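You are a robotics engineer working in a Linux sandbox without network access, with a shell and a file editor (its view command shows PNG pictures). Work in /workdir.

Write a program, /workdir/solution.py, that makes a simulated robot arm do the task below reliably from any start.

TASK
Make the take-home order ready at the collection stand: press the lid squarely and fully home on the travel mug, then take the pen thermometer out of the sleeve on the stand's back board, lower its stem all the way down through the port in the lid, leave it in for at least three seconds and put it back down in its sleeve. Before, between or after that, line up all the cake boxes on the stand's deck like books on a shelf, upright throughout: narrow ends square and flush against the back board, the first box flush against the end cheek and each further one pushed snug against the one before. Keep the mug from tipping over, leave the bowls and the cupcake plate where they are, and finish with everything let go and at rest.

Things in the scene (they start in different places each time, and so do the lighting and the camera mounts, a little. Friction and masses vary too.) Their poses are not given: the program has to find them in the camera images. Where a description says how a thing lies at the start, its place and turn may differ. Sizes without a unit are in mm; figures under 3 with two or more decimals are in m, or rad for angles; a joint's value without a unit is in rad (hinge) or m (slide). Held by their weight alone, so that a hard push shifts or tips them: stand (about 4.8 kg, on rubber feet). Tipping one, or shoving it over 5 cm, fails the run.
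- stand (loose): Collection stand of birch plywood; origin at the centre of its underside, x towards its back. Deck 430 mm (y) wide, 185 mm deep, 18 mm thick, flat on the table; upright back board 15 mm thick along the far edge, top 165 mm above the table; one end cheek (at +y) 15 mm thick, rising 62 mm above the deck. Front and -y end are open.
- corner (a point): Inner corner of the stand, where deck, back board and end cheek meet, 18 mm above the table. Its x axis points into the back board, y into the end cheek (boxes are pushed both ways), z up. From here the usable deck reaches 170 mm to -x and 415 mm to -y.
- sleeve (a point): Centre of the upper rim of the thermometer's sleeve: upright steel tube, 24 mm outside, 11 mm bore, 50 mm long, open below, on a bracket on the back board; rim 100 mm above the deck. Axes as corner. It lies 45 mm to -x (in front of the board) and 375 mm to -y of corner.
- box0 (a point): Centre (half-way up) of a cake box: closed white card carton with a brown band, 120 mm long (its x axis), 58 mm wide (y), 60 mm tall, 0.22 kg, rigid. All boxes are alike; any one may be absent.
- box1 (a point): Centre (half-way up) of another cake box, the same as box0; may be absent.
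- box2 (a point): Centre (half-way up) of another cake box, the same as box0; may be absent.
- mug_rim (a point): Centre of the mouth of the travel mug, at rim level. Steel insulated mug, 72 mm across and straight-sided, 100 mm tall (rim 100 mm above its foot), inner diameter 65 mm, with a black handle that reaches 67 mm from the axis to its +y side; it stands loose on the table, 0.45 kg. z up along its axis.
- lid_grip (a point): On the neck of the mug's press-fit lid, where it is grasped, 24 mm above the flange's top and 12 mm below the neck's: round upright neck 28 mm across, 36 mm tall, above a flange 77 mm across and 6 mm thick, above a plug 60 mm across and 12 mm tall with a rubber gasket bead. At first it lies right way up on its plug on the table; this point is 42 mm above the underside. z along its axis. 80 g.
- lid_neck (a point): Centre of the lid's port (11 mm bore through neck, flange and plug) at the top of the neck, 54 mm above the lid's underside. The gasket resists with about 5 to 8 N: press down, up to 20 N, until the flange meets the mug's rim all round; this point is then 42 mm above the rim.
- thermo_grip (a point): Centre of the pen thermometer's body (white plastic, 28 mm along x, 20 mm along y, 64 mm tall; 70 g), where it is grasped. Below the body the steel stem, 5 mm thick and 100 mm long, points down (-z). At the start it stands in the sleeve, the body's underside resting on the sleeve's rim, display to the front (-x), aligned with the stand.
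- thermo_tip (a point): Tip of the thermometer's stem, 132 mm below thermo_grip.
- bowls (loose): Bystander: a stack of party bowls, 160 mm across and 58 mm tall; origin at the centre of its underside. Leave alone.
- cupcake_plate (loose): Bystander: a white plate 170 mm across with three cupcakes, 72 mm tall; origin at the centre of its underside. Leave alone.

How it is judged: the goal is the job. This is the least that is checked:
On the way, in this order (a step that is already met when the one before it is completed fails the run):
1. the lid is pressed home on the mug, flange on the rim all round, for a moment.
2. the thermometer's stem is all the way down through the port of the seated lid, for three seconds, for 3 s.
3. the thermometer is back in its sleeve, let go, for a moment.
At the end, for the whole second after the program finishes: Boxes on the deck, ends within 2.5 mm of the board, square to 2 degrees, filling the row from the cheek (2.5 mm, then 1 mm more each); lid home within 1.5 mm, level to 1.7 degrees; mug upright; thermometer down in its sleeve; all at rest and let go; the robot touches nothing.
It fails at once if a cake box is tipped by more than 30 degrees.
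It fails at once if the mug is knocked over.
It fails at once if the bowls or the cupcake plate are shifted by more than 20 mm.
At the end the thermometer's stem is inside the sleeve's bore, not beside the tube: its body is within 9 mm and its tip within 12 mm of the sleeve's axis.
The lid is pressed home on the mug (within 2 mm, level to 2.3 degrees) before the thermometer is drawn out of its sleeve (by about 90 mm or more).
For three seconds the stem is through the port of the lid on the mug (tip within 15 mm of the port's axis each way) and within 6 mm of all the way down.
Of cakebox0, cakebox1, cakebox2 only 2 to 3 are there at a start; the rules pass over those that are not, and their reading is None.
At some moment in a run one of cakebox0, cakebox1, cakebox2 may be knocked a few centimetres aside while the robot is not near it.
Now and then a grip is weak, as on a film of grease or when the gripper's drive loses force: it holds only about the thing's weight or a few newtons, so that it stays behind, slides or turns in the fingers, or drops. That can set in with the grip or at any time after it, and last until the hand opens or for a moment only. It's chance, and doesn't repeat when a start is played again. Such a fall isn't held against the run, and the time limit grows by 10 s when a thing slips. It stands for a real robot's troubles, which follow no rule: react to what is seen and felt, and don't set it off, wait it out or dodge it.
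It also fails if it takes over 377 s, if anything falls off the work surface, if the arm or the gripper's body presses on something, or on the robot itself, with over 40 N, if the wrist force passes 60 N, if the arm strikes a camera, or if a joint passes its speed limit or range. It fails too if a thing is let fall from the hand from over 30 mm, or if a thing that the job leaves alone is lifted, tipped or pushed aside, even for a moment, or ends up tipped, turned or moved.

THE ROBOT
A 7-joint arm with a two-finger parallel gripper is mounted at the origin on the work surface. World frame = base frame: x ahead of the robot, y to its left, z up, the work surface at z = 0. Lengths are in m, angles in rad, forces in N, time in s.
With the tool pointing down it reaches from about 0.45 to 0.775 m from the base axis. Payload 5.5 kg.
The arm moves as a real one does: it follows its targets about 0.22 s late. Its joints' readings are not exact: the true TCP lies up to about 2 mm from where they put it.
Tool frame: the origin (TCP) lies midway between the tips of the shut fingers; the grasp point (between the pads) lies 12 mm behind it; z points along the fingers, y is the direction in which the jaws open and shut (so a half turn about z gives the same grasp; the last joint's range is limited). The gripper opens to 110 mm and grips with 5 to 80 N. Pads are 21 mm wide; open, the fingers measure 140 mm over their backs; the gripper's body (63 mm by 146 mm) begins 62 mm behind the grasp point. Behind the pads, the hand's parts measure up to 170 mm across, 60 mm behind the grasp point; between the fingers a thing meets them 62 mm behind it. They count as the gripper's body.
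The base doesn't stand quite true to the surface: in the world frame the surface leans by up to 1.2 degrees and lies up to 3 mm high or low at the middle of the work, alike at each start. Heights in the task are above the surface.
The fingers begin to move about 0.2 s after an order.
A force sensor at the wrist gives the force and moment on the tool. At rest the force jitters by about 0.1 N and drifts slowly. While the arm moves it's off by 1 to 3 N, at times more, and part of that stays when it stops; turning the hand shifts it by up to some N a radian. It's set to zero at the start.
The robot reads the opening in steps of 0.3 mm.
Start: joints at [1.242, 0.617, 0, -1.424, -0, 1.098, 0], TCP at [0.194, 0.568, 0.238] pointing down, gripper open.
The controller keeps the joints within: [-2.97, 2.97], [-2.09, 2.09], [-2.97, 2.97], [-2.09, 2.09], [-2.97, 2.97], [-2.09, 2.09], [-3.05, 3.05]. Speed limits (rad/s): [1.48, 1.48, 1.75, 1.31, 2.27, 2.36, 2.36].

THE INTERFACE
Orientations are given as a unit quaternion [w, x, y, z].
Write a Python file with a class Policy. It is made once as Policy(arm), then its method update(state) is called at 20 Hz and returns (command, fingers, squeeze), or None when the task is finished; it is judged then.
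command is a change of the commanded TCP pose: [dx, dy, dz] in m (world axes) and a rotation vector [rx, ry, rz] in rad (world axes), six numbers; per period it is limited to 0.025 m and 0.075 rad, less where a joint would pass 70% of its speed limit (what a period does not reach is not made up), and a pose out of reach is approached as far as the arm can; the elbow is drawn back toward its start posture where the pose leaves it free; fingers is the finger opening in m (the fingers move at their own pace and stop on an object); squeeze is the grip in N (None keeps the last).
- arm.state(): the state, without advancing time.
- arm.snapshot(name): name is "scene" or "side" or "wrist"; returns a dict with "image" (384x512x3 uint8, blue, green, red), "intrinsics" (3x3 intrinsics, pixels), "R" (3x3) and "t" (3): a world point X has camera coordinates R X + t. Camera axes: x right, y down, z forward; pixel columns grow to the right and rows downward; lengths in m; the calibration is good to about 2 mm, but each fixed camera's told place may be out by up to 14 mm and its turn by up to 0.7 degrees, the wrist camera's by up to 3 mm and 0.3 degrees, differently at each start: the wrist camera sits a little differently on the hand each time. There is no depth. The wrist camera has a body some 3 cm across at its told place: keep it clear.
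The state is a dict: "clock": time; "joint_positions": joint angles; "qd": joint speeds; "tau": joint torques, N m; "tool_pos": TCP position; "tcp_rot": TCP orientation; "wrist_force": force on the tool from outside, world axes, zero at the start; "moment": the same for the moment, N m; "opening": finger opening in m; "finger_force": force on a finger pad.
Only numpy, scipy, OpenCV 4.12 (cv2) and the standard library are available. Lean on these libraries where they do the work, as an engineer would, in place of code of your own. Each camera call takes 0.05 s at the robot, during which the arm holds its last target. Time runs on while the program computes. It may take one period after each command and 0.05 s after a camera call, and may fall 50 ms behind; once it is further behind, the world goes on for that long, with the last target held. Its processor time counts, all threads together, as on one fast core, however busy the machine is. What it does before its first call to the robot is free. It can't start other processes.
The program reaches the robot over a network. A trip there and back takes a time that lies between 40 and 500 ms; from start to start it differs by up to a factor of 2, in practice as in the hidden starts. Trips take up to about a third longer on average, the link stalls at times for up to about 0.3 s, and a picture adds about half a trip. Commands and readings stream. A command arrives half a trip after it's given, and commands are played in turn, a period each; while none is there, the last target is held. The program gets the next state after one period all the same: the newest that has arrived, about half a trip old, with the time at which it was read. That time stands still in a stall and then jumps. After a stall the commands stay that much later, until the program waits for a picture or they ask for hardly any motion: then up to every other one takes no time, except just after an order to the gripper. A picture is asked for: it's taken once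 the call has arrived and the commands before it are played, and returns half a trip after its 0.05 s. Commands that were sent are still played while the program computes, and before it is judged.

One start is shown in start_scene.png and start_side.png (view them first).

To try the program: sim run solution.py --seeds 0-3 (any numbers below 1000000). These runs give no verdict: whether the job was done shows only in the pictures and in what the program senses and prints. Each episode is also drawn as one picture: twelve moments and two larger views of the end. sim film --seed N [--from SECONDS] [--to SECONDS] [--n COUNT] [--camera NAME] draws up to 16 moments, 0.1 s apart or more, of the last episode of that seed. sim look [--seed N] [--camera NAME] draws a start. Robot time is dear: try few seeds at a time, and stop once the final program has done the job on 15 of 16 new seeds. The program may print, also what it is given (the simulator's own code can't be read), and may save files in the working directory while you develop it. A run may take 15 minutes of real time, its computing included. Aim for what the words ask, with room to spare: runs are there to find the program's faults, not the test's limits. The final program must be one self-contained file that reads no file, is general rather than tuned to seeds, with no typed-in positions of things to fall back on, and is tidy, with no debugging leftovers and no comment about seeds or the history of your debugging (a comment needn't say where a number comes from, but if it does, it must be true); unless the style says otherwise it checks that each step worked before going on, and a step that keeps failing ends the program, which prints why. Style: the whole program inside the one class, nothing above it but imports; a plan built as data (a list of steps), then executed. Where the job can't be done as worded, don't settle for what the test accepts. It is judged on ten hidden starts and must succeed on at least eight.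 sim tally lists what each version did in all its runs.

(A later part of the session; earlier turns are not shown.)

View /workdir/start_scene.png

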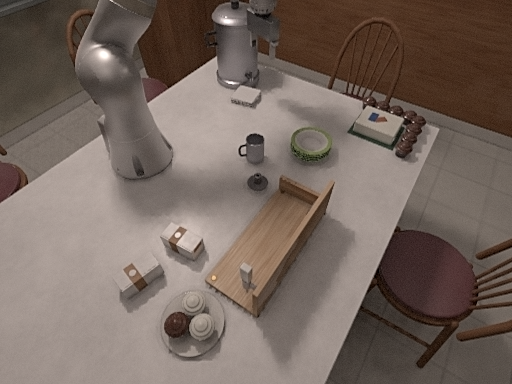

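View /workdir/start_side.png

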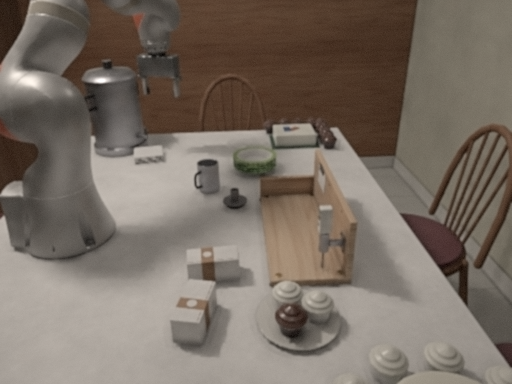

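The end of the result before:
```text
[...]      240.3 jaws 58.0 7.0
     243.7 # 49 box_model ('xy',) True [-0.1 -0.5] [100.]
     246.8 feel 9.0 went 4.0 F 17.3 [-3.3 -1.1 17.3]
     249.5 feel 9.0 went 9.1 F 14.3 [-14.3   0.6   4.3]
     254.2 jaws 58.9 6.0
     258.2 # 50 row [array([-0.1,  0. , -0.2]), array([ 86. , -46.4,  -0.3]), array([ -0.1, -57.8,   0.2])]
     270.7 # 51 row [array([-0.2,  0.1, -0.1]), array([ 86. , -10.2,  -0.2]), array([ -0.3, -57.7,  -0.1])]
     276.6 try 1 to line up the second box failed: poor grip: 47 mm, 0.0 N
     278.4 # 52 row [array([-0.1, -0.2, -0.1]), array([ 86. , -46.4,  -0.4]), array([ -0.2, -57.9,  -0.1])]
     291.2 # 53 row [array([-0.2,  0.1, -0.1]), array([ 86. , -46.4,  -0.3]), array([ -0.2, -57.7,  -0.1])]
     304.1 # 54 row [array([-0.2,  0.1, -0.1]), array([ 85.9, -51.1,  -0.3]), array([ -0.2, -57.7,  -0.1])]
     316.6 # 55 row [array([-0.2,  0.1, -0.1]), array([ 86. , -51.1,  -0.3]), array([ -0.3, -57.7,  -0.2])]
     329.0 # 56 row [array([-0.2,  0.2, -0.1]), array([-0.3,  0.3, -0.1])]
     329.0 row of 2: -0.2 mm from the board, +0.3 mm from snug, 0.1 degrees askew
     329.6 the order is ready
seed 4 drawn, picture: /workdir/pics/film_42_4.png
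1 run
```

```bash
cd /workdir && cat -n solution.py | sed -n 1,520p
```

```bash
cd /workdir && cat dev/rp.py dev/ed.py dev/dbg.py dev/show.py; ls dev data | head -100; sim tally | tail -30
```

```text
     1	import itertools
     2	from types import SimpleNamespace
     3	
     4	import cv2
     5	import numpy as np
     6	from scipy.ndimage import gaussian_filter1d
     7	from scipy.optimize import least_squares, minimize
     8	from scipy.spatial.transform import Rotation
     9	
    10	
    11	class Policy:
    12	    """Lid on the mug, thermometer through it and back, cake boxes in a row on the stand.
    13	
    14	    Poses are 4x4 matrices in the table frame (z = 0 on the surface); a block is (low, high).
    15	    Steps are generators that yield one command per period and raise RuntimeError when a check fails.
    16	    The arm is stiff and its readings come late, so contact forces are bounded by the gripper:
    17	    a lightly held thing slides in the pads, and boxes are pushed by spreading the fingers.
    18	    """
    19	
    20	    # The stand's frame lies on the table below its inner corner.
    21	    DECK = 0.018
    22	    STAND = (((-0.170, -0.415, 0.0), (0.015, 0.015, 0.018)),
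    23	             ((0.0, -0.415, 0.018), (0.015, 0.015, 0.165)),
    24	             ((-0.170, 0.0, 0.018), (0.0, 0.015, 0.080)))
    25	    SLEEVE = (-0.045, -0.375, 0.118)
    26	    # A box's frame is the centre of its underside; its band lies towards +x, its crease at +y.
    27	    BOX = ((-0.060, -0.029, 0.0), (0.060, 0.029, 0.060))
    28	    BAND, BAND_WIDTH, SEAL, CREASE = 0.012, 0.028, 0.010, 0.024
    29	    # The thermometer's frame is the centre of its body's underside.
    30	    PEN = ((-0.014, -0.010, 0.0), (0.014, 0.010, 0.064))
    31	    STEM = 0.100
    32	    # The mug's height, and heights above the lid's underside.
    33	    RIM, PLUG, FLANGE, NECK = 0.100, 0.012, 0.018, 0.054
    34	    # Height of the finger tips in each thing's frame when it is grasped.
    35	    BOX_GRIP, PEN_GRIP, LID_GRIP = 0.039, 0.018, 0.031
    36	    FINGER, WIDE, LIGHT = 0.015, 0.110, 7.0  # finger thickness, full opening, grip in N
    37	    CRUISE = 0.215  # finger tips at this height clear everything in the work area
    38	    AREA = ((0.10, 0.85), (-0.70, 0.65))  # x and y range that is searched
    39	    TRIES = 6
    40	
    41	    # ------------------------------------------------------------------ plan
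    42	
    43	    def __init__(self, arm):
    44	        self.arm, self.state = arm, arm.state()
    45	        self.goal = self.tool_in_base()
    46	        self.width, self.width_goal, self.squeeze = self.WIDE, self.WIDE, self.LIGHT
    47	        self.load = None  # opening at which something is held
    48	        self.table = np.eye(4)  # table frame in the base frame
    49	        self.mount = None  # tool frame in the wrist camera's told frame
    50	        self.trim = {"scene": np.zeros(7), "wrist": np.zeros(7)}  # pose and focal corrections
    51	        self.stand = self.mug = self.lid = self.pen_in_hand = None
    52	        self.lid_touched = False
    53	        self.survey_views, self.loose, self.row, self.box_count = [], [], [], 0
    54	        plan = [("survey the table", self.survey, ()),
    55	                ("press the lid home", self.seat_lid, ()),
    56	                ("put the thermometer through the lid", self.probe_mug, ()),
    57	                ("put the thermometer back", self.stow_pen, ()),
    58	                ("line up the first box", self.shelve, (1,)),
    59	                ("line up the second box", self.shelve, (2,)),
    60	                ("line up the third box, if any", self.shelve, (3,))]
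    61	        self.run = self.execute(plan)
    62	
    63	    def update(self, state):
    64	        self.state = state
    65	        command = next(self.run, None)
    66	        if command is None:
    67	            return None
    68	        self.width += np.clip(self.width_goal - self.width, -0.006, 0.006)
    69	        return command, self.width, self.squeeze
    70	
    71	    def execute(self, plan):
    72	        for name, action, arguments in plan:
    73	            for attempt in range(1, self.TRIES + 1):
    74	                try:
    75	                    yield from action(*arguments)
    76	                    break
    77	                except RuntimeError as trouble:
    78	                    self.say(f"try {attempt} to {name} failed: {trouble}")
    79	                    pen_upright = self.pen_in_hand is not None and self.pen_in_hand[2, 2] < -0.99
    80	                    if self.load and not pen_upright:
    81	                        self.say("giving up: the hand is not free to start again")
    82	                        return
    83	            else:
    84	                self.say(f"giving up: could not {name}")
    85	                return
    86	        yield from self.wait(0.5)
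    87	        self.say("the order is ready")
    88	
    89	    def say(self, text):
    90	        print(f"{self.state['clock']:.0f} s: {text}")
    91	
    92	    # ------------------------------------------------------------------ survey
    93	
    94	    def survey(self):
    95	        """Find the stand, the mug, the lid and the boxes, and calibrate the wrist camera on them."""
    96	        self.view("wrist")  # taken at rest, it gives the camera's told place on the hand
    97	        scene = self.view("scene")
    98	        stand = self.spot_stand(scene)
    99	        views = yield from self.sweep()
   100	        for place in ((-0.09, -0.33, 0.27, -1.3), (-0.13, -0.2, 0.31, 0, 0.2), (-0.09, -0.07, 0.25, 1.4)):
   101	            views.append((yield from self.look(stand @ self.down(*place))))
   102	        self.stand, self.survey_views = stand, views
   103	        self.calibrate(views, [])
   104	        self.mug = self.find_mug(views)
   105	        self.lid = self.find_lid(views)
   106	        self.loose = self.find_boxes(views[1:5])
   107	        things = [(self.mug, self.mug_model), (self.lid, self.lid_model)]
   108	        self.calibrate(views, things + [(box, self.box_model) for box in self.loose])
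   109	        for hint in self.spot_boxes(scene, 0):
   110	            if self.is_new(hint, self.loose) and self.within_reach(hint):
   111	                yield from self.look_for_boxes(hint)
   112	        self.box_count = len(self.loose)
   113	        if not 2 <= self.box_count <= 3:
   114	            raise RuntimeError(f"{self.box_count} boxes seen")
   115	
   116	    def sweep(self):
   117	        """Wrist pictures along an arc over the work area."""
   118	        yield from self.retreat()
   119	        yield from self.jaws(self.WIDE)
   120	        views = []
   121	        for bearing in (0.68, 0.2, -0.3, -0.75):
   122	            above = self.pose(yaw=bearing) @ self.down(0.47, 0, 0.31)
   123	            views.append((yield from self.look(above)))
   124	        return views
   125	
   126	    def calibrate(self, views, things):
   127	        """Fit the table's lean, the stand's pose and the wrist camera's mount to the wrist views."""
   128	        def prepare(v):
   129	            self.table = self.pose(0, 0, v[3], 0, v[4], v[5])
   130	            self.trim["wrist"] = v[6:13]
   131	
   132	        def stand(v):
   133	            return self.pose(v[0], v[1], 0, v[2])
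   134	
   135	        def hand(view):
   136	            return lambda v: np.linalg.inv(self.table) @ view.tool
   137	
   138	        def thing(i):
   139	            return lambda v: self.pose(v[i], v[i + 1], 0, v[i + 2])
   140	
   141	        start = np.r_[self.flat(self.stand), np.zeros(10), np.ravel([self.flat(p) for p, _ in things])]
   142	        spread = np.array([0.05, 0.05, 0.1, 0.015, 0.02, 0.02] + [0.002] * 3 + [0.005] * 4
   143	                          + [0.01, 0.01, 0.1] * len(things))
   144	        tracks = [(view, stand, self.stand_model) for view in views]
   145	        if not things:
   146	            prepare(start)
   147	            start[:3], _ = self.fit(tracks, start[:3], spread[:3], (25, 12))
   148	        tracks += [(view, hand(view), self.finger_model) for view in views[::2]]
   149	        tracks += [(view, thing(13 + 3 * i), model) for i, (pose, model) in enumerate(things)
   150	                   for view in views if self.fit_share(view, pose, model) > 0.6]
   151	        values, agree = self.fit(tracks, start, spread, (12, 6, 3, 2), prepare)
   152	        prepare(values)
   153	        self.stand = stand(values)
   154	        if np.sort(agree[:len(views)])[-3] < 0.6:
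   155	            raise RuntimeError("the stand's outline does not fit the pictures")
   156	
   157	    def best_fit(self, views, guesses, model, free="xy", reaches=(6, 3, 2)):
   158	        """The best pose near the guesses, or None.
   159	
   160	        Of x, y, z, Yaw, Pitch and Roll those listed are free. Size, if listed, absorbs the
   161	        way bright edges bleed outwards.
   162	        """
   163	        axes = ["xyzYPRS".index(letter) for letter in free]
   164	        spread = np.array([0.01] * 3 + [0.1] * 3 + [0.01])[axes]
   165	        best, most = None, 0.5
   166	        for guess in guesses:
   167	            def place(v, sized=True):
   168	                *shift, size = v @ np.eye(7)[axes]
   169	                return guess @ self.pose(*shift) @ np.diag([1 + size * sized, 1 + size * sized, 1, 1])
   170	
   171	            values, agree = self.fit([(view, place, model) for view in views], 0 * spread, spread, reaches)
   172	            if max(agree) > most:
   173	                best, most = place(values, False), max(agree)
   174	            if most > 0.75:
   175	                break
   176	        return best
   177	
   178	    def locate(self, views, guess, model, name, free="xy", reaches=(6, 3, 2)):
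   179	        pose = self.best_fit(views, [guess], model, free, reaches)
   180	        if pose is None:
   181	            raise RuntimeError(f"the {name} is not seen where it should be")
   182	        return pose
   183	
   184	    def find_round(self, views, rings, model, name):
   185	        score, x, y, _ = self.spot_round(views, rings)
   186	        if score < 0.4:
   187	            raise RuntimeError(f"no {name} in sight")
   188	        return self.locate(views, self.pose(x, y), model, name, "xyS")
   189	
   190	    def find_mug(self, views):
   191	        return self.find_round(views, [(0.0325, self.RIM)], self.mug_model, "mug")
   192	
   193	    def find_lid(self, views):
   194	        return self.find_round(views, [(0.0385, self.FLANGE), (0.0055, self.NECK)], self.lid_model, "upright lid")
   195	
   196	    def find_boxes(self, views, z=0.0):
   197	        boxes = []
   198	        for view in views:
   199	            for hint in self.spot_boxes(view, z):
   200	                try:
   201	                    box = self.measure_box(views, view, hint)
   202	                except RuntimeError:
   203	                    continue
   204	                if self.is_new(box, boxes):
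   205	                    boxes.append(box)
   206	        return boxes
   207	
   208	    def measure_box(self, views, view, hint):
   209	        """A box's pose from a hint at its seal, resting on the table, the deck or the deck's edge."""
   210	        box = self.locate([view], hint @ self.pose(-self.BAND), self.box_model, "box", "xyY")
   211	        turned = box @ self.pose(self.BAND, yaw=np.pi) @ self.pose(-self.BAND)
   212	        box = max((box, turned), key=lambda pose: sum(self.crease(v, pose) for v in views))
   213	        share = self.deck_share(box, self.grid(self.BOX, 0.01))
   214	        box[2, 3] = self.DECK * (1 if share > 0.5 else 0.6 if share > 0.05 else 0)
   215	        return self.locate(views, box, self.box_model, "box", "xyY", (10, 4, 2))
   216	
   217	    def deck_share(self, pose, points):
   218	        """The share of a thing's points that lie over the deck."""
   219	        foot = self.apply(np.linalg.inv(self.stand) @ pose, points)[:, :2]
   220	        low, high = np.array(self.STAND[0])[:, :2]
   221	        return np.mean(np.all((foot > low + 0.004) & (foot < high), axis=1))
   222	
   223	    def is_new(self, box, known):
   224	        return all(self.apart(box, other) > 0.05 for other in known)
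   225	
   226	    def look_for_boxes(self, place, row=()):
   227	        """Look at a place and bring the list of loose boxes up to date; returns the nearest one."""
   228	        yield from self.retreat()
   229	        self.width_goal = self.WIDE
   230	        above = self.down(*place[:2, 3], self.CRUISE, self.facing(place, np.pi))
   231	        view = yield from self.look(self.pulled_in(above))
   232	        seen = [box for box in self.find_boxes([view]) if self.is_new(box, row)]
   233	        unseen = [box for box in self.loose if box is not place and self.is_new(box, seen)
   234	                  and self.sample(view.free, self.project(view, box, [self.corners(self.BOX)])).min() < 0.99]
   235	        self.loose = seen + unseen
   236	        nearest = min(seen, key=lambda box: self.apart(box, place), default=None)
   237	        return nearest if seen and self.apart(nearest, place) < 0.06 else None
   238	
   239	    # ------------------------------------------------------------------ lid
   240	
   241	    def seat_lid(self):
   242	        """Bring the lid into the mug's mouth unless it already lies there, then press it home."""
   243	        home = self.RIM - self.PLUG
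   244	        yield from self.retreat()
   245	        if self.lid_touched:
   246	            yield from self.search_lid()
   247	        lid, self.lid_touched = self.lid, True
   248	        on_table = lid[2, 3] < home / 2
   249	        in_mouth = not on_table and lid[2, 3] < self.RIM - 0.003 and self.tilt(lid) < 0.07
   250	        turns = self.heading(self.stand) - self.heading(lid) + 0.4 * np.array([0, 1, -1, 2, -2, 3, -3, 4])
   251	        grasps = [[lid @ self.down(0, 0, self.LID_GRIP, turn, lean)] for lean in (0, -0.2) for turn in turns]
   252	        grasp = self.choose(grasps, 0.05, self.obstacles(mug=on_table))[0]
   253	        yaw = self.heading(grasp)
   254	        held = np.linalg.inv(grasp) @ lid @ self.pose(yaw=yaw - self.heading(lid))
   255	        if on_table:
   256	            view = yield from self.look(self.down(*self.mug[:2, 3], self.CRUISE, yaw))
   257	            self.mug = self.locate([view], self.mug, self.mug_model, "mug", "xyS")
   258	        self.width_goal = 0.05
   259	        view = yield from self.look(self.raised(grasp, self.CRUISE))
   260	        grasp = self.locate([view], grasp @ held, self.lid_model, "lid") @ np.linalg.inv(held)
   261	        yield from self.move(grasp)
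   262	        yield from self.grip(0.0265)
   263	        if not in_mouth:
   264	            # The lid travels high enough to clear the mug even if it slides down in the pads.
   265	            mouth = self.pose(*self.mug[:2, 3], self.RIM, yaw) @ np.linalg.inv(held)
   266	            yield from self.glide(self.raised(grasp, mouth[2, 3] + 0.026))
   267	            yield from self.move(self.pose(z=0.026) @ mouth)
   268	        rest = yield from self.force()
   269	        if not in_mouth:
   270	            yield from self.glide(self.pose(z=0.002) @ mouth, 0.04)
   271	        force = yield from self.press_lid((self.here() @ held)[2, 3] - home, rest)
   272	        yield from self.release(0.05)
   273	        if force < 10:
   274	            raise RuntimeError(f"the press only reached {force:.0f} N")
   275	        lid = yield from self.lid_on_mug()
   276	        high, tilt = lid[2, 3] - home, self.tilt(lid)
   277	        if high > 0.003 or tilt > 0.035:
   278	            raise RuntimeError(f"the lid stands {high * 1000:.1f} mm high and {np.degrees(tilt):.1f} degrees askew")
   279	        self.say(f"lid pressed with {force:.0f} N; seen {high * 1000:+.1f} mm from home, "
   280	                 f"{np.degrees(tilt):.1f} degrees from level")
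   281	        self.mug = self.pose(*self.apply(lid, (0, 0, self.NECK))[:2])
   282	        self.lid = self.raised(self.mug, home)
   283	
   284	    def press_lid(self, stroke, rest):
   285	        """Press until the force is well above the gasket's; returns the force reached."""
   286	        force = yield from self.feel((0, 0, -1), stroke + 0.005, 0.006, 11, rest)
   287	        if force < 10:
   288	            self.squeeze *= 1.25
   289	            force = yield from self.feel((0, 0, -1), 0.002, 0.003, 11, rest)
   290	        return force
   291	
   292	    def lid_on_mug(self):
   293	        """The pose of the lid on the mug, seen from two sides."""
   294	        above = self.down(*self.mug[:2, 3], self.CRUISE - 0.02, self.heading(self.stand))
   295	        self.width_goal = self.WIDE
   296	        views = []
   297	        for pose in (above, above @ self.pose(0.03, -0.07, -0.02)):
   298	            views.append((yield from self.look(self.pulled_in(pose))))
   299	        guesses = [self.mug @ self.pose(z=self.RIM - self.PLUG + rise, pitch=0.2 * i, roll=0.2 * j)
   300	                   for rise in (0, 0.01) for i, j in ((0, 0), (1, 0), (-1, 0), (0, 1), (0, -1))]
   301	        lid = self.best_fit(views, guesses, self.lid_model, "xyzPR", (14, 6, 3, 2))
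   302	        if lid is None:
   303	            raise RuntimeError("the lid is not on the mug")
   304	        return lid
   305	
   306	    def search_lid(self):
   307	        """Find the lid again: where it lay, on the mug if that is covered, or elsewhere on the table."""
   308	        self.width_goal = self.WIDE
   309	        view = yield from self.look(self.down(*self.lid[:2, 3], self.CRUISE, self.heading(self.stand)))
   310	        lid = self.best_fit([view], [self.lid], self.lid_model)
   311	        if lid is not None and lid[2, 3] < self.PLUG and self.fit_share(view, lid, self.port_model) > 0.8:
   312	            self.lid = lid
   313	            return
   314	        view = yield from self.look(self.down(*self.mug[:2, 3], self.CRUISE, self.heading(self.stand)))
   315	        if self.fit_share(view, self.mug, self.mug_model) < 0.75:
   316	            try:
   317	                self.lid = yield from self.lid_on_mug()
   318	                return
   319	            except RuntimeError:
   320	                pass
   321	        views = [view] + (yield from self.sweep())
   322	        self.mug = self.find_mug(views)
   323	        self.lid = self.find_lid(views)
   324	
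   325	    # ------------------------------------------------------------------ thermometer
   326	
   327	    def sleeve(self):
   328	        return self.stand @ self.pose(*self.SLEEVE)
   329	
   330	    def port(self):
   331	        return self.lid @ self.pose(z=self.NECK, yaw=self.heading(self.stand))
   332	
   333	    def probe_mug(self):
   334	        """Keep the stem all the way down in the mug for well over three seconds."""
   335	        if not self.load:
   336	            yield from self.take_pen()
   337	        yield from self.insert_pen(self.port())
   338	        yield from self.wait(3.6)
   339	
   340	    def stow_pen(self):
   341	        if not self.load:
   342	            yield from self.take_pen()
   343	        yield from self.insert_pen(self.sleeve())
   344	        yield from self.release(0.045)
   345	        if (yield from self.pen_standing_in(self.sleeve(), self.pen_over_wood)) is None:
   346	            raise RuntimeError("the thermometer is not in its sleeve")
   347	
   348	    def pen_standing_in(self, mouth, model):
   349	        """The thermometer's pose if it stands in this mouth, else None."""
   350	        self.width_goal = self.WIDE
   351	        above = self.pulled_in(mouth @ self.down(-0.06, -0.018, 0.105))
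   352	        yield from self.retreat(above[2, 3])
   353	        view = yield from self.look(above)
   354	        if self.fit_share(view, mouth @ self.pose(z=-self.NECK), self.port_model) > 0.8:
   355	            return None
   356	        guesses = [mouth @ self.pose(yaw=yaw) for yaw in (0, 0.4, -0.4, 0.8, -0.8, 1.2, -1.2, 1.57)]
   357	        pen = self.best_fit([view], guesses, model, "xyYS", (10, 4, 2))
   358	        return pen if pen is not None and self.apart(pen, mouth) < 0.006 else None
   359	
   360	    def take_pen(self):
   361	        """Grasp the thermometer from above, wherever it is."""
   362	        pen = yield from self.pen_standing_in(self.sleeve(), self.pen_over_wood)
   363	        if pen is None:
   364	            pen = yield from self.pen_standing_in(self.port(), self.pen_over_lid)
   365	        if pen is None:
   366	            yield from self.rescue_pen()
   367	            pen = yield from self.pen_standing_in(self.port(), self.pen_over_lid)
   368	        if pen is None:
   369	            raise RuntimeError("the thermometer is lost")
   370	        pen = self.pose(*pen[:3, 3], self.facing(pen, np.pi))
   371	        grasp = pen @ self.down(z=self.PEN_GRIP)
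   372	        self.width_goal = 0.045
   373	        yield from self.glide(self.raised(grasp, self.here()[2, 3]))
   374	        yield from self.move(grasp)
   375	        yield from self.grip(0.020)
   376	        self.pen_in_hand = np.linalg.inv(grasp) @ pen
   377	
   378	    def insert_pen(self, mouth):
   379	        """Lower the stem through a mouth until the body rests on it, feeling for the hole."""
   380	        def tool(x, y, z):
   381	            return mouth @ self.pose(x, y, z) @ np.linalg.inv(self.pen_in_hand)
   382	
   383	        downward = (0, 0, -1)
   384	        level = tool(0, 0, self.port()[2, 3] - mouth[2, 3] + self.STEM + 0.03)[2, 3]
   385	        yield from self.glide(self.raised(self.here(), level), 0.25)
   386	        yield from self.glide(self.raised(tool(0, 0, 0), level))
   387	        yield from self.arrive()
   388	        rest = yield from self.force()
   389	        for x, y in ((0, 0), (1, 0), (-1, 0), (2, 0), (-2, 0), (0, 1), (0, -1)):
   390	            x, y = 0.004 * x, 0.004 * y
   391	            yield from self.glide(tool(x, y, self.STEM + 0.004))
   392	            if (yield from self.feel(downward, 0.011, 0.007, 4, rest)) < 4:
   393	                break
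   394	            # The tip stands on the mouth's rim, and the body has slid up in the pads.
   395	            rise = mouth[2, 3] + self.STEM - (self.here() @ self.pen_in_hand)[2, 3]
   396	            self.pen_in_hand = self.pen_in_hand @ self.pose(z=rise)
   397	            yield from self.glide(tool(x, y, self.STEM + 0.004))
   398	        else:
   399	            raise RuntimeError("the stem does not find the hole")
   400	        stroke = (tool(0, 0, 0.006) - self.here())[:3, 3]
   401	        depth = np.linalg.norm(stroke)
   402	        yield from self.feel(stroke / depth, depth, 0.035, 6, rest)
   403	        if self.here()[2, 3] > tool(0, 0, 0.012)[2, 3]:
   404	            raise RuntimeError("the stem is stopped on its way down")
   405	        if (yield from self.feel(downward, 0.016, 0.004, 2, rest)) < 1.2:
   406	            raise RuntimeError("the thermometer does not come to rest")
   407	        rise = mouth[2, 3] - (self.here() @ self.pen_in_hand)[2, 3]
   408	        self.pen_in_hand = self.pen_in_hand @ self.pose(z=rise)
   409	
   410	    def rescue_pen(self):
   411	        """Stand a fallen thermometer in the lid's port, where it can be grasped from above again.
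   412	
   413	        It is laid on the deck, grasped with the hand at a slant, and swung upright.
   414	        A lying frame is on the surface under the body's centre, x towards the tip.
   415	        """
   416	        lying = yield from self.find_fallen_pen()
   417	        obstacles = self.obstacles()
   418	        yaw = self.facing(lying, np.pi) - self.heading(lying)
   419	        grasps = [[lying @ self.down(shift, 0, z, yaw + turn, lean)]
   420	                  for z, lean in ((0.008, 0), (0.013, 0), (0.012, 0.4), (0.012, -0.4))
   421	                  for shift in (0.012, 0.022, 0) for turn in (0, np.pi)]
   422	        grasp = self.choose(grasps, 0.046, obstacles, 0.004)[0]
   423	        held = np.linalg.inv(grasp) @ lying
   424	        beds = [self.stand @ self.pose(x, y, self.DECK, yaw) for x in (-0.12, -0.10, -0.14)
   425	                for y, yaw in ((-0.17, np.pi / 2), (-0.22, -np.pi / 2), (-0.15, -np.pi / 2))]
   426	        askew = self.down(0.012, 0, 0.013, 0, np.pi / 4)
   427	        routes = [[bed @ self.pose(z=0.001) @ np.linalg.inv(held), bed @ askew] for bed in beds]
   428	        place, regrasp = self.choose(routes, 0.046, obstacles, 0.004)
   429	
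   430	        def slanted(axis_height):
   431	            return np.linalg.inv(askew) @ self.pose(0.032, 0, axis_height, 0, -np.pi / 2)
   432	
   433	        yaws = np.arctan2(self.mug[1, 3], self.mug[0, 3]) + np.array([-1.6, 1.6, -1.2, 1.2, -2, 2, -0.8, 0.8])
   434	        tools = [self.pose(*self.port()[:3, 3], yaw) @ np.linalg.inv(slanted(0.012))
   435	                 for yaw in sorted(yaws, key=lambda yaw: abs(yaw - self.heading(regrasp)))]
   436	        routes = [[self.pose(z=self.STEM + 0.03) @ tool, tool] for tool in tools]
   437	        above, inserted = self.choose(routes, 0.028, obstacles, 0.004)
   438	
   439	        self.width_goal = 0.046
   440	        yield from self.move(self.raised(grasp, self.CRUISE))
   441	        yield from self.move(grasp)
   442	        yield from self.grip(0.024, 0.006)
   443	        width, height = (0.028, 0.020) if self.state["opening"] > 0.024 else (0.020, 0.028)
   444	        yield from self.glide(self.raised(grasp, 0.19))
   445	        yield from self.move(self.raised(place, 0.19))
   446	        yield from self.glide(place, 0.15)
   447	        yield from self.arrive(pressing=True)
   448	        yield from self.release(0.046, 0.12)
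   449	        yield from self.move(self.raised(regrasp, 0.12))
   450	        yield from self.move(regrasp, 0.15)
   451	        yield from self.grip(width)
   452	        self.pen_in_hand = slanted(height / 2)
   453	        yield from self.glide(self.raised(regrasp, above[2, 3]))
   454	        yield from self.move(above)
   455	        yield from self.insert_pen(inserted @ slanted(0.012))
   456	        yield from self.release(0.05, 0.25)
   457	
   458	    def find_fallen_pen(self):
   459	        """Take the survey pictures again and look for the thermometer's shape in what has changed."""
   460	        views, changes = [], []
   461	        for before in self.survey_views:
   462	            views.append((yield from self.look(np.linalg.inv(self.table) @ before.tool)))
   463	            changed = abs(cv2.blur(views[-1].grey - before.grey, (3, 3))) > 8
   464	            changes.append(cv2.dilate(changed.astype(np.float32), np.ones((7, 7))))
   465	        score, lying = self.spot_lying_pen(views, changes, 0)
   466	        if score < 0.4 or self.deck_share(lying, [(0, 0, 0)]):
   467	            score, lying = self.spot_lying_pen(views, changes, self.DECK)
   468	            score *= self.deck_share(lying, [(0, 0, 0)])
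   469	        if score < 0.4:
   470	            raise RuntimeError("the thermometer is nowhere to be seen")
   471	        return lying
   472	
   473	    # ------------------------------------------------------------------ boxes
   474	
   475	    def on_deck(self, box):
   476	        return box[2, 3] > self.DECK - 0.001
   477	
   478	    def on_stand(self, box):
   479	        """A box's x, y and skew in the stand's frame, and the corners of its foot."""
   480	        local = np.linalg.inv(self.stand) @ box
   481	        x, y, yaw = self.flat(local)
   482	        return x, y, self.wrap(yaw, np.pi), self.apply(local, self.corners(self.BOX))
   483	
   484	    def inspect_row(self):
   485	        yield from self.retreat()
   486	        self.width_goal = self.WIDE
   487	        view = yield from self.look(self.stand @ self.down(-0.105, -0.11, self.CRUISE + 0.015, 0, 0.1))
   488	        boxes = filter(self.on_deck, self.find_boxes([view], self.DECK))
   489	        self.row = sorted(boxes, key=lambda box: -self.on_stand(box)[1])
   490	        self.loose = [box for box in self.loose if self.is_new(box, self.row)]
   491	
   492	    def shelve(self, count):
   493	        """Fetch and push boxes until a look at the deck shows a neat row of this many."""
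   494	        if count > self.box_count:
   495	            return
   496	        length, width, _ = np.ptp(self.BOX, axis=0)
   497	        if self.row is None:
   498	            yield from self.inspect_row()
   499	        for _ in range(7):
   500	            row, self.row = self.row, None
   501	            rank = np.arange(len(row))
   502	            x, y, skew = np.array([self.on_stand(box)[:3] for box in row]).reshape(-1, 3).T
   503	            back, side, skew = -x - length / 2, -y - (rank + 0.5) * width, np.abs(skew)
   504	            strays = [i for i in rank[(skew > 0.15) | (back > 0.03) | (side > 0.1)]
   505	                      if self.box_grasp(row[i], row[:i] + row[i + 1:])]
   506	            if strays:
   507	                yield from self.carry_box(row.pop(strays[-1]), row)
   508	            elif np.any(back > 0.015):
   509	                yield from self.push_to_board(row[back.argmax()], row)
   510	            elif np.any(side > 0.0013 + 0.0005 * rank) or np.any(skew > 0.02):
   511	                yield from self.push_to_cheek(row[-1], row)
   512	            elif np.any(back > 0.001):
   513	                yield from self.push_to_board(row[back.argmax()], row)
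   514	            elif len(row) < count:
   515	                yield from self.carry_box((yield from self.next_box(row)), row)
   516	            else:
   517	                self.say(f"row of {len(row)}: {back.max() * 1000:+.1f} mm from the board, "
   518	                         f"{side.max() * 1000:+.1f} mm from snug, {np.degrees(skew.max()):.1f} degrees askew")
   519	                self.row = row
   520	                return
```

```text
import pickle,time,sys
from mont import *
exec(open('../solution.py').read())
np.set_printoptions(precision=2,suppress=True,linewidth=200)
def load(key):
    sh,log=pickle.load(open(f'data/r_{key}.pkl','rb'));p=Policy(SimpleNamespace(state=lambda:sh[0]['st']))
    for k,v in sh[-1]['ctx'].items(): setattr(p,k,v)
    p.trim=sh[-1]['trim'];V=[]
    for a in sh:
        p.state=a['st'];p.arm=SimpleNamespace(snapshot=lambda n:a);V.append(p.view(a['name']));V[-1].image=a['image'];V[-1].ctx=a['ctx']
    return p,V
def crop(p,v,P,pts,w=70,centre=None):
    uv=p.project(v,P,pts);c=(uv.mean(0) if centre is None else np.array(centre)).round();k=330/w
    im=cv2.warpAffine((v.image*1.5).clip(0,255).astype('u1'),np.array([[k,0,330-k*c[0]],[0,k,330-k*c[1]]]),(660,660),flags=cv2.INTER_CUBIC)
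    for u in (uv-c)*k+330: cv2.circle(im,tuple(u.round().astype(int).tolist()),1,(0,0,255),-1)
    return im
def edit(*pairs):
    s=open('/workdir/solution.py').read()
    for a,b in pairs:
        assert s.count(a)==1,(s.count(a),a)
        s=s.replace(a,b)
    open('/workdir/solution.py','w').write(s)
def section(start,end,new):
    s=open('/workdir/solution.py').read();a=s.index(start);b=s.index(end,a)
    open('/workdir/solution.py','w').write(s[:a]+new+s[b:])
import sys,pickle,hashlib,os,numpy as np,types
from types import SimpleNamespace
src={};exec(open('/workdir/solution.py').read(),src);Base=src['Policy']
np.set_printoptions(precision=1,suppress=True,linewidth=200)
class Policy(Base):
    def __init__(s,arm):
        super().__init__(arm); s.sh=[]; s.log=[]; s.real=arm; s.key=None
        def rec(n):
            a=arm.snapshot(n)
            if n=='scene' and not s.key: s.key=hashlib.md5(a['t'].tobytes()).hexdigest()[:5]+str(len(os.listdir('/workdir/dev/data')))
            s.sh.append(dict(a,name=n,st=s.state,ctx={k:getattr(s,k) for k in vars(s) if k in('table','stand','mug','lid','pen_in_hand','mount','goal','load')},trim=dict(s.trim))); return a
        s.arm=SimpleNamespace(snapshot=rec)
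    def say(s,*a): print(f"{s.state['clock']:6.1f}",*a)
    def update(s,st):
        try: c=super().update(st)
        except Exception: s.dump(); raise
        s.log.append((st,s.goal,s.width,s.squeeze,s.load))
        if s.load and st['finger_force']<.5*s.squeeze and s.log[-2][0]['finger_force']>=.5*s.squeeze: s.say('finger force',st['finger_force'])
        if c is None or len(s.log)%500==0: s.dump()
        return c
    def dump(s):
        pickle.dump((s.sh,s.log),open(f'/workdir/dev/data/r_{s.key}.pkl','wb'))
    def calibrate(s,v,t):
        super().calibrate(v,t)
        if t: s.say('key',s.key,'table',s.table[2]*1e3,'trim',s.trim['wrist']*1e3,'things',len(t))
    def fit(s,*a,**k):
        r=super().fit(*a,**k); s.last=r; return r
    def best_fit(s,views,guesses,model,*a,**k):
        r=super().best_fit(views,guesses,model,*a,**k)
        if model.__name__!='box_model' or a[:1]==('xy',): s.say('#',len(s.sh)-1,model.__name__,a[:1],r is not None,s.last[0]*1e3,np.round(np.array(s.last[1])*100))
        return r
    def spot_lying_pen(s,*a):
        r=super().spot_lying_pen(*a); s.say('hint',round(r[0],3),r[1][:3,3]*1e3,round(s.heading(r[1]),2)); return r
    def feel(s,d,dist,sp,lim,rest):
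        p=s.here()[:3,3]; f=yield from super().feel(d,dist,sp,lim,rest)
        s.say('feel',round(dist*1e3,1),'went',round(np.linalg.norm(s.here()[:3,3]-p)*1e3,1),'F',round(f,1),s.state['wrist_force']-rest); return f
    def inspect_row(s):
        yield from super().inspect_row()
        s.say('#',len(s.sh)-1,'row',[np.array([-x*1e3-60,-y*1e3-29-58*i,np.degrees(k)]) for i,(x,y,k,_) in enumerate(map(s.on_stand,s.row))])
    def jaws(s,w,q=None):
        yield from super().jaws(w,q)
        if s.state['finger_force']>1: s.say('jaws',round(s.state['opening']*1e3,1),round(s.state['finger_force'],1))
    def arrive(s,pressing=False):
        g=s.goal; r=yield from super().arrive(pressing)
        if not r: s.say('resync',s.difference(g,s.goal)*1e3)
        return r
import pickle,sys
from mont import *
sh,log=pickle.load(open(f'data/r_{sys.argv[1]}.pkl','rb'))
ims=[]
for i in eval(sys.argv[2]):
    im=(sh[i]['image']*1.4).clip(0,255).astype('u1');cv2.putText(im,f"{i} {sh[i]['st']['clock']:.0f}s",(5,20),0,.6,(0,0,255),2);ims.append(im)
mont(ims,int(sys.argv[3]) if len(sys.argv)>3 else 4,s=4/int(sys.argv[3]) if len(sys.argv)>3 else 1)
dev:
b0.py
b1.py
data
dbg.py
ed.py
faults.json
gain.py
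head.py
inj.py
lg.py
mont.py
mot.py
o1.txt
probe.py
probe2.py
rp.py
show.py
stills.py
stills.txt
survey.py
sv.py
t1.py
t2.py
t3.py
t4.py
t5.py
t6.py
t7.py
vis.py
version 1, dev/probe.py: 1 runs, on seeds 0; peak wrist force 2 N, highest fall 0 mm, largest shift of a thing to be left alone 0 mm
version 2, dev/stills.py: 16 runs, on seeds 0-15; peak wrist force 0 N, highest fall 0 mm, largest shift of a thing to be left alone 0 mm
version 3, dev/probe2.py: 1 runs, on seeds 0; peak wrist force 38 N, highest fall 0 mm, largest shift of a thing to be left alone 0 mm
version 4, dev/survey.py: 5 runs, on seeds 1,8,10,12,14; peak wrist force 4 N, highest fall 0 mm, largest shift of a thing to be left alone 0 mm
version 5, dev/dbg.py: 1 runs, on seeds 14; peak wrist force 23 N, highest fall 0 mm, largest shift of a thing to be left alone 0 mm
version 6, dev/dbg.py: 2 runs, on seeds 6,14; peak wrist force 17 N, highest fall 0 mm, largest shift of a thing to be left alone 0 mm
version 7, dev/dbg.py: 3 runs, on seeds 7,10,14; peak wrist force 18 N, highest fall 0 mm, largest shift of a thing to be left alone 0 mm
version 8, dev/inj.py: 1 runs, on seeds 3; peak wrist force 3 N, highest fall 37 mm, largest shift of a thing to be left alone 0 mm
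version 9, dev/inj.py: 10 runs, on seeds 2-5,9,13; peak wrist force 18 N, highest fall 348 mm, largest shift of a thing to be left alone 15 mm
version 10, dev/gain.py: 1 runs, on seeds 1; peak wrist force 2 N, highest fall 0 mm, largest shift of a thing to be left alone 0 mm
version 11, dev/dbg.py: 1 runs, on seeds 9; peak wrist force 16 N, highest fall 0 mm, largest shift of a thing to be left alone 0 mm
The program as it stands hasn't run.
ls: cannot access 'data': No such file or directory
```

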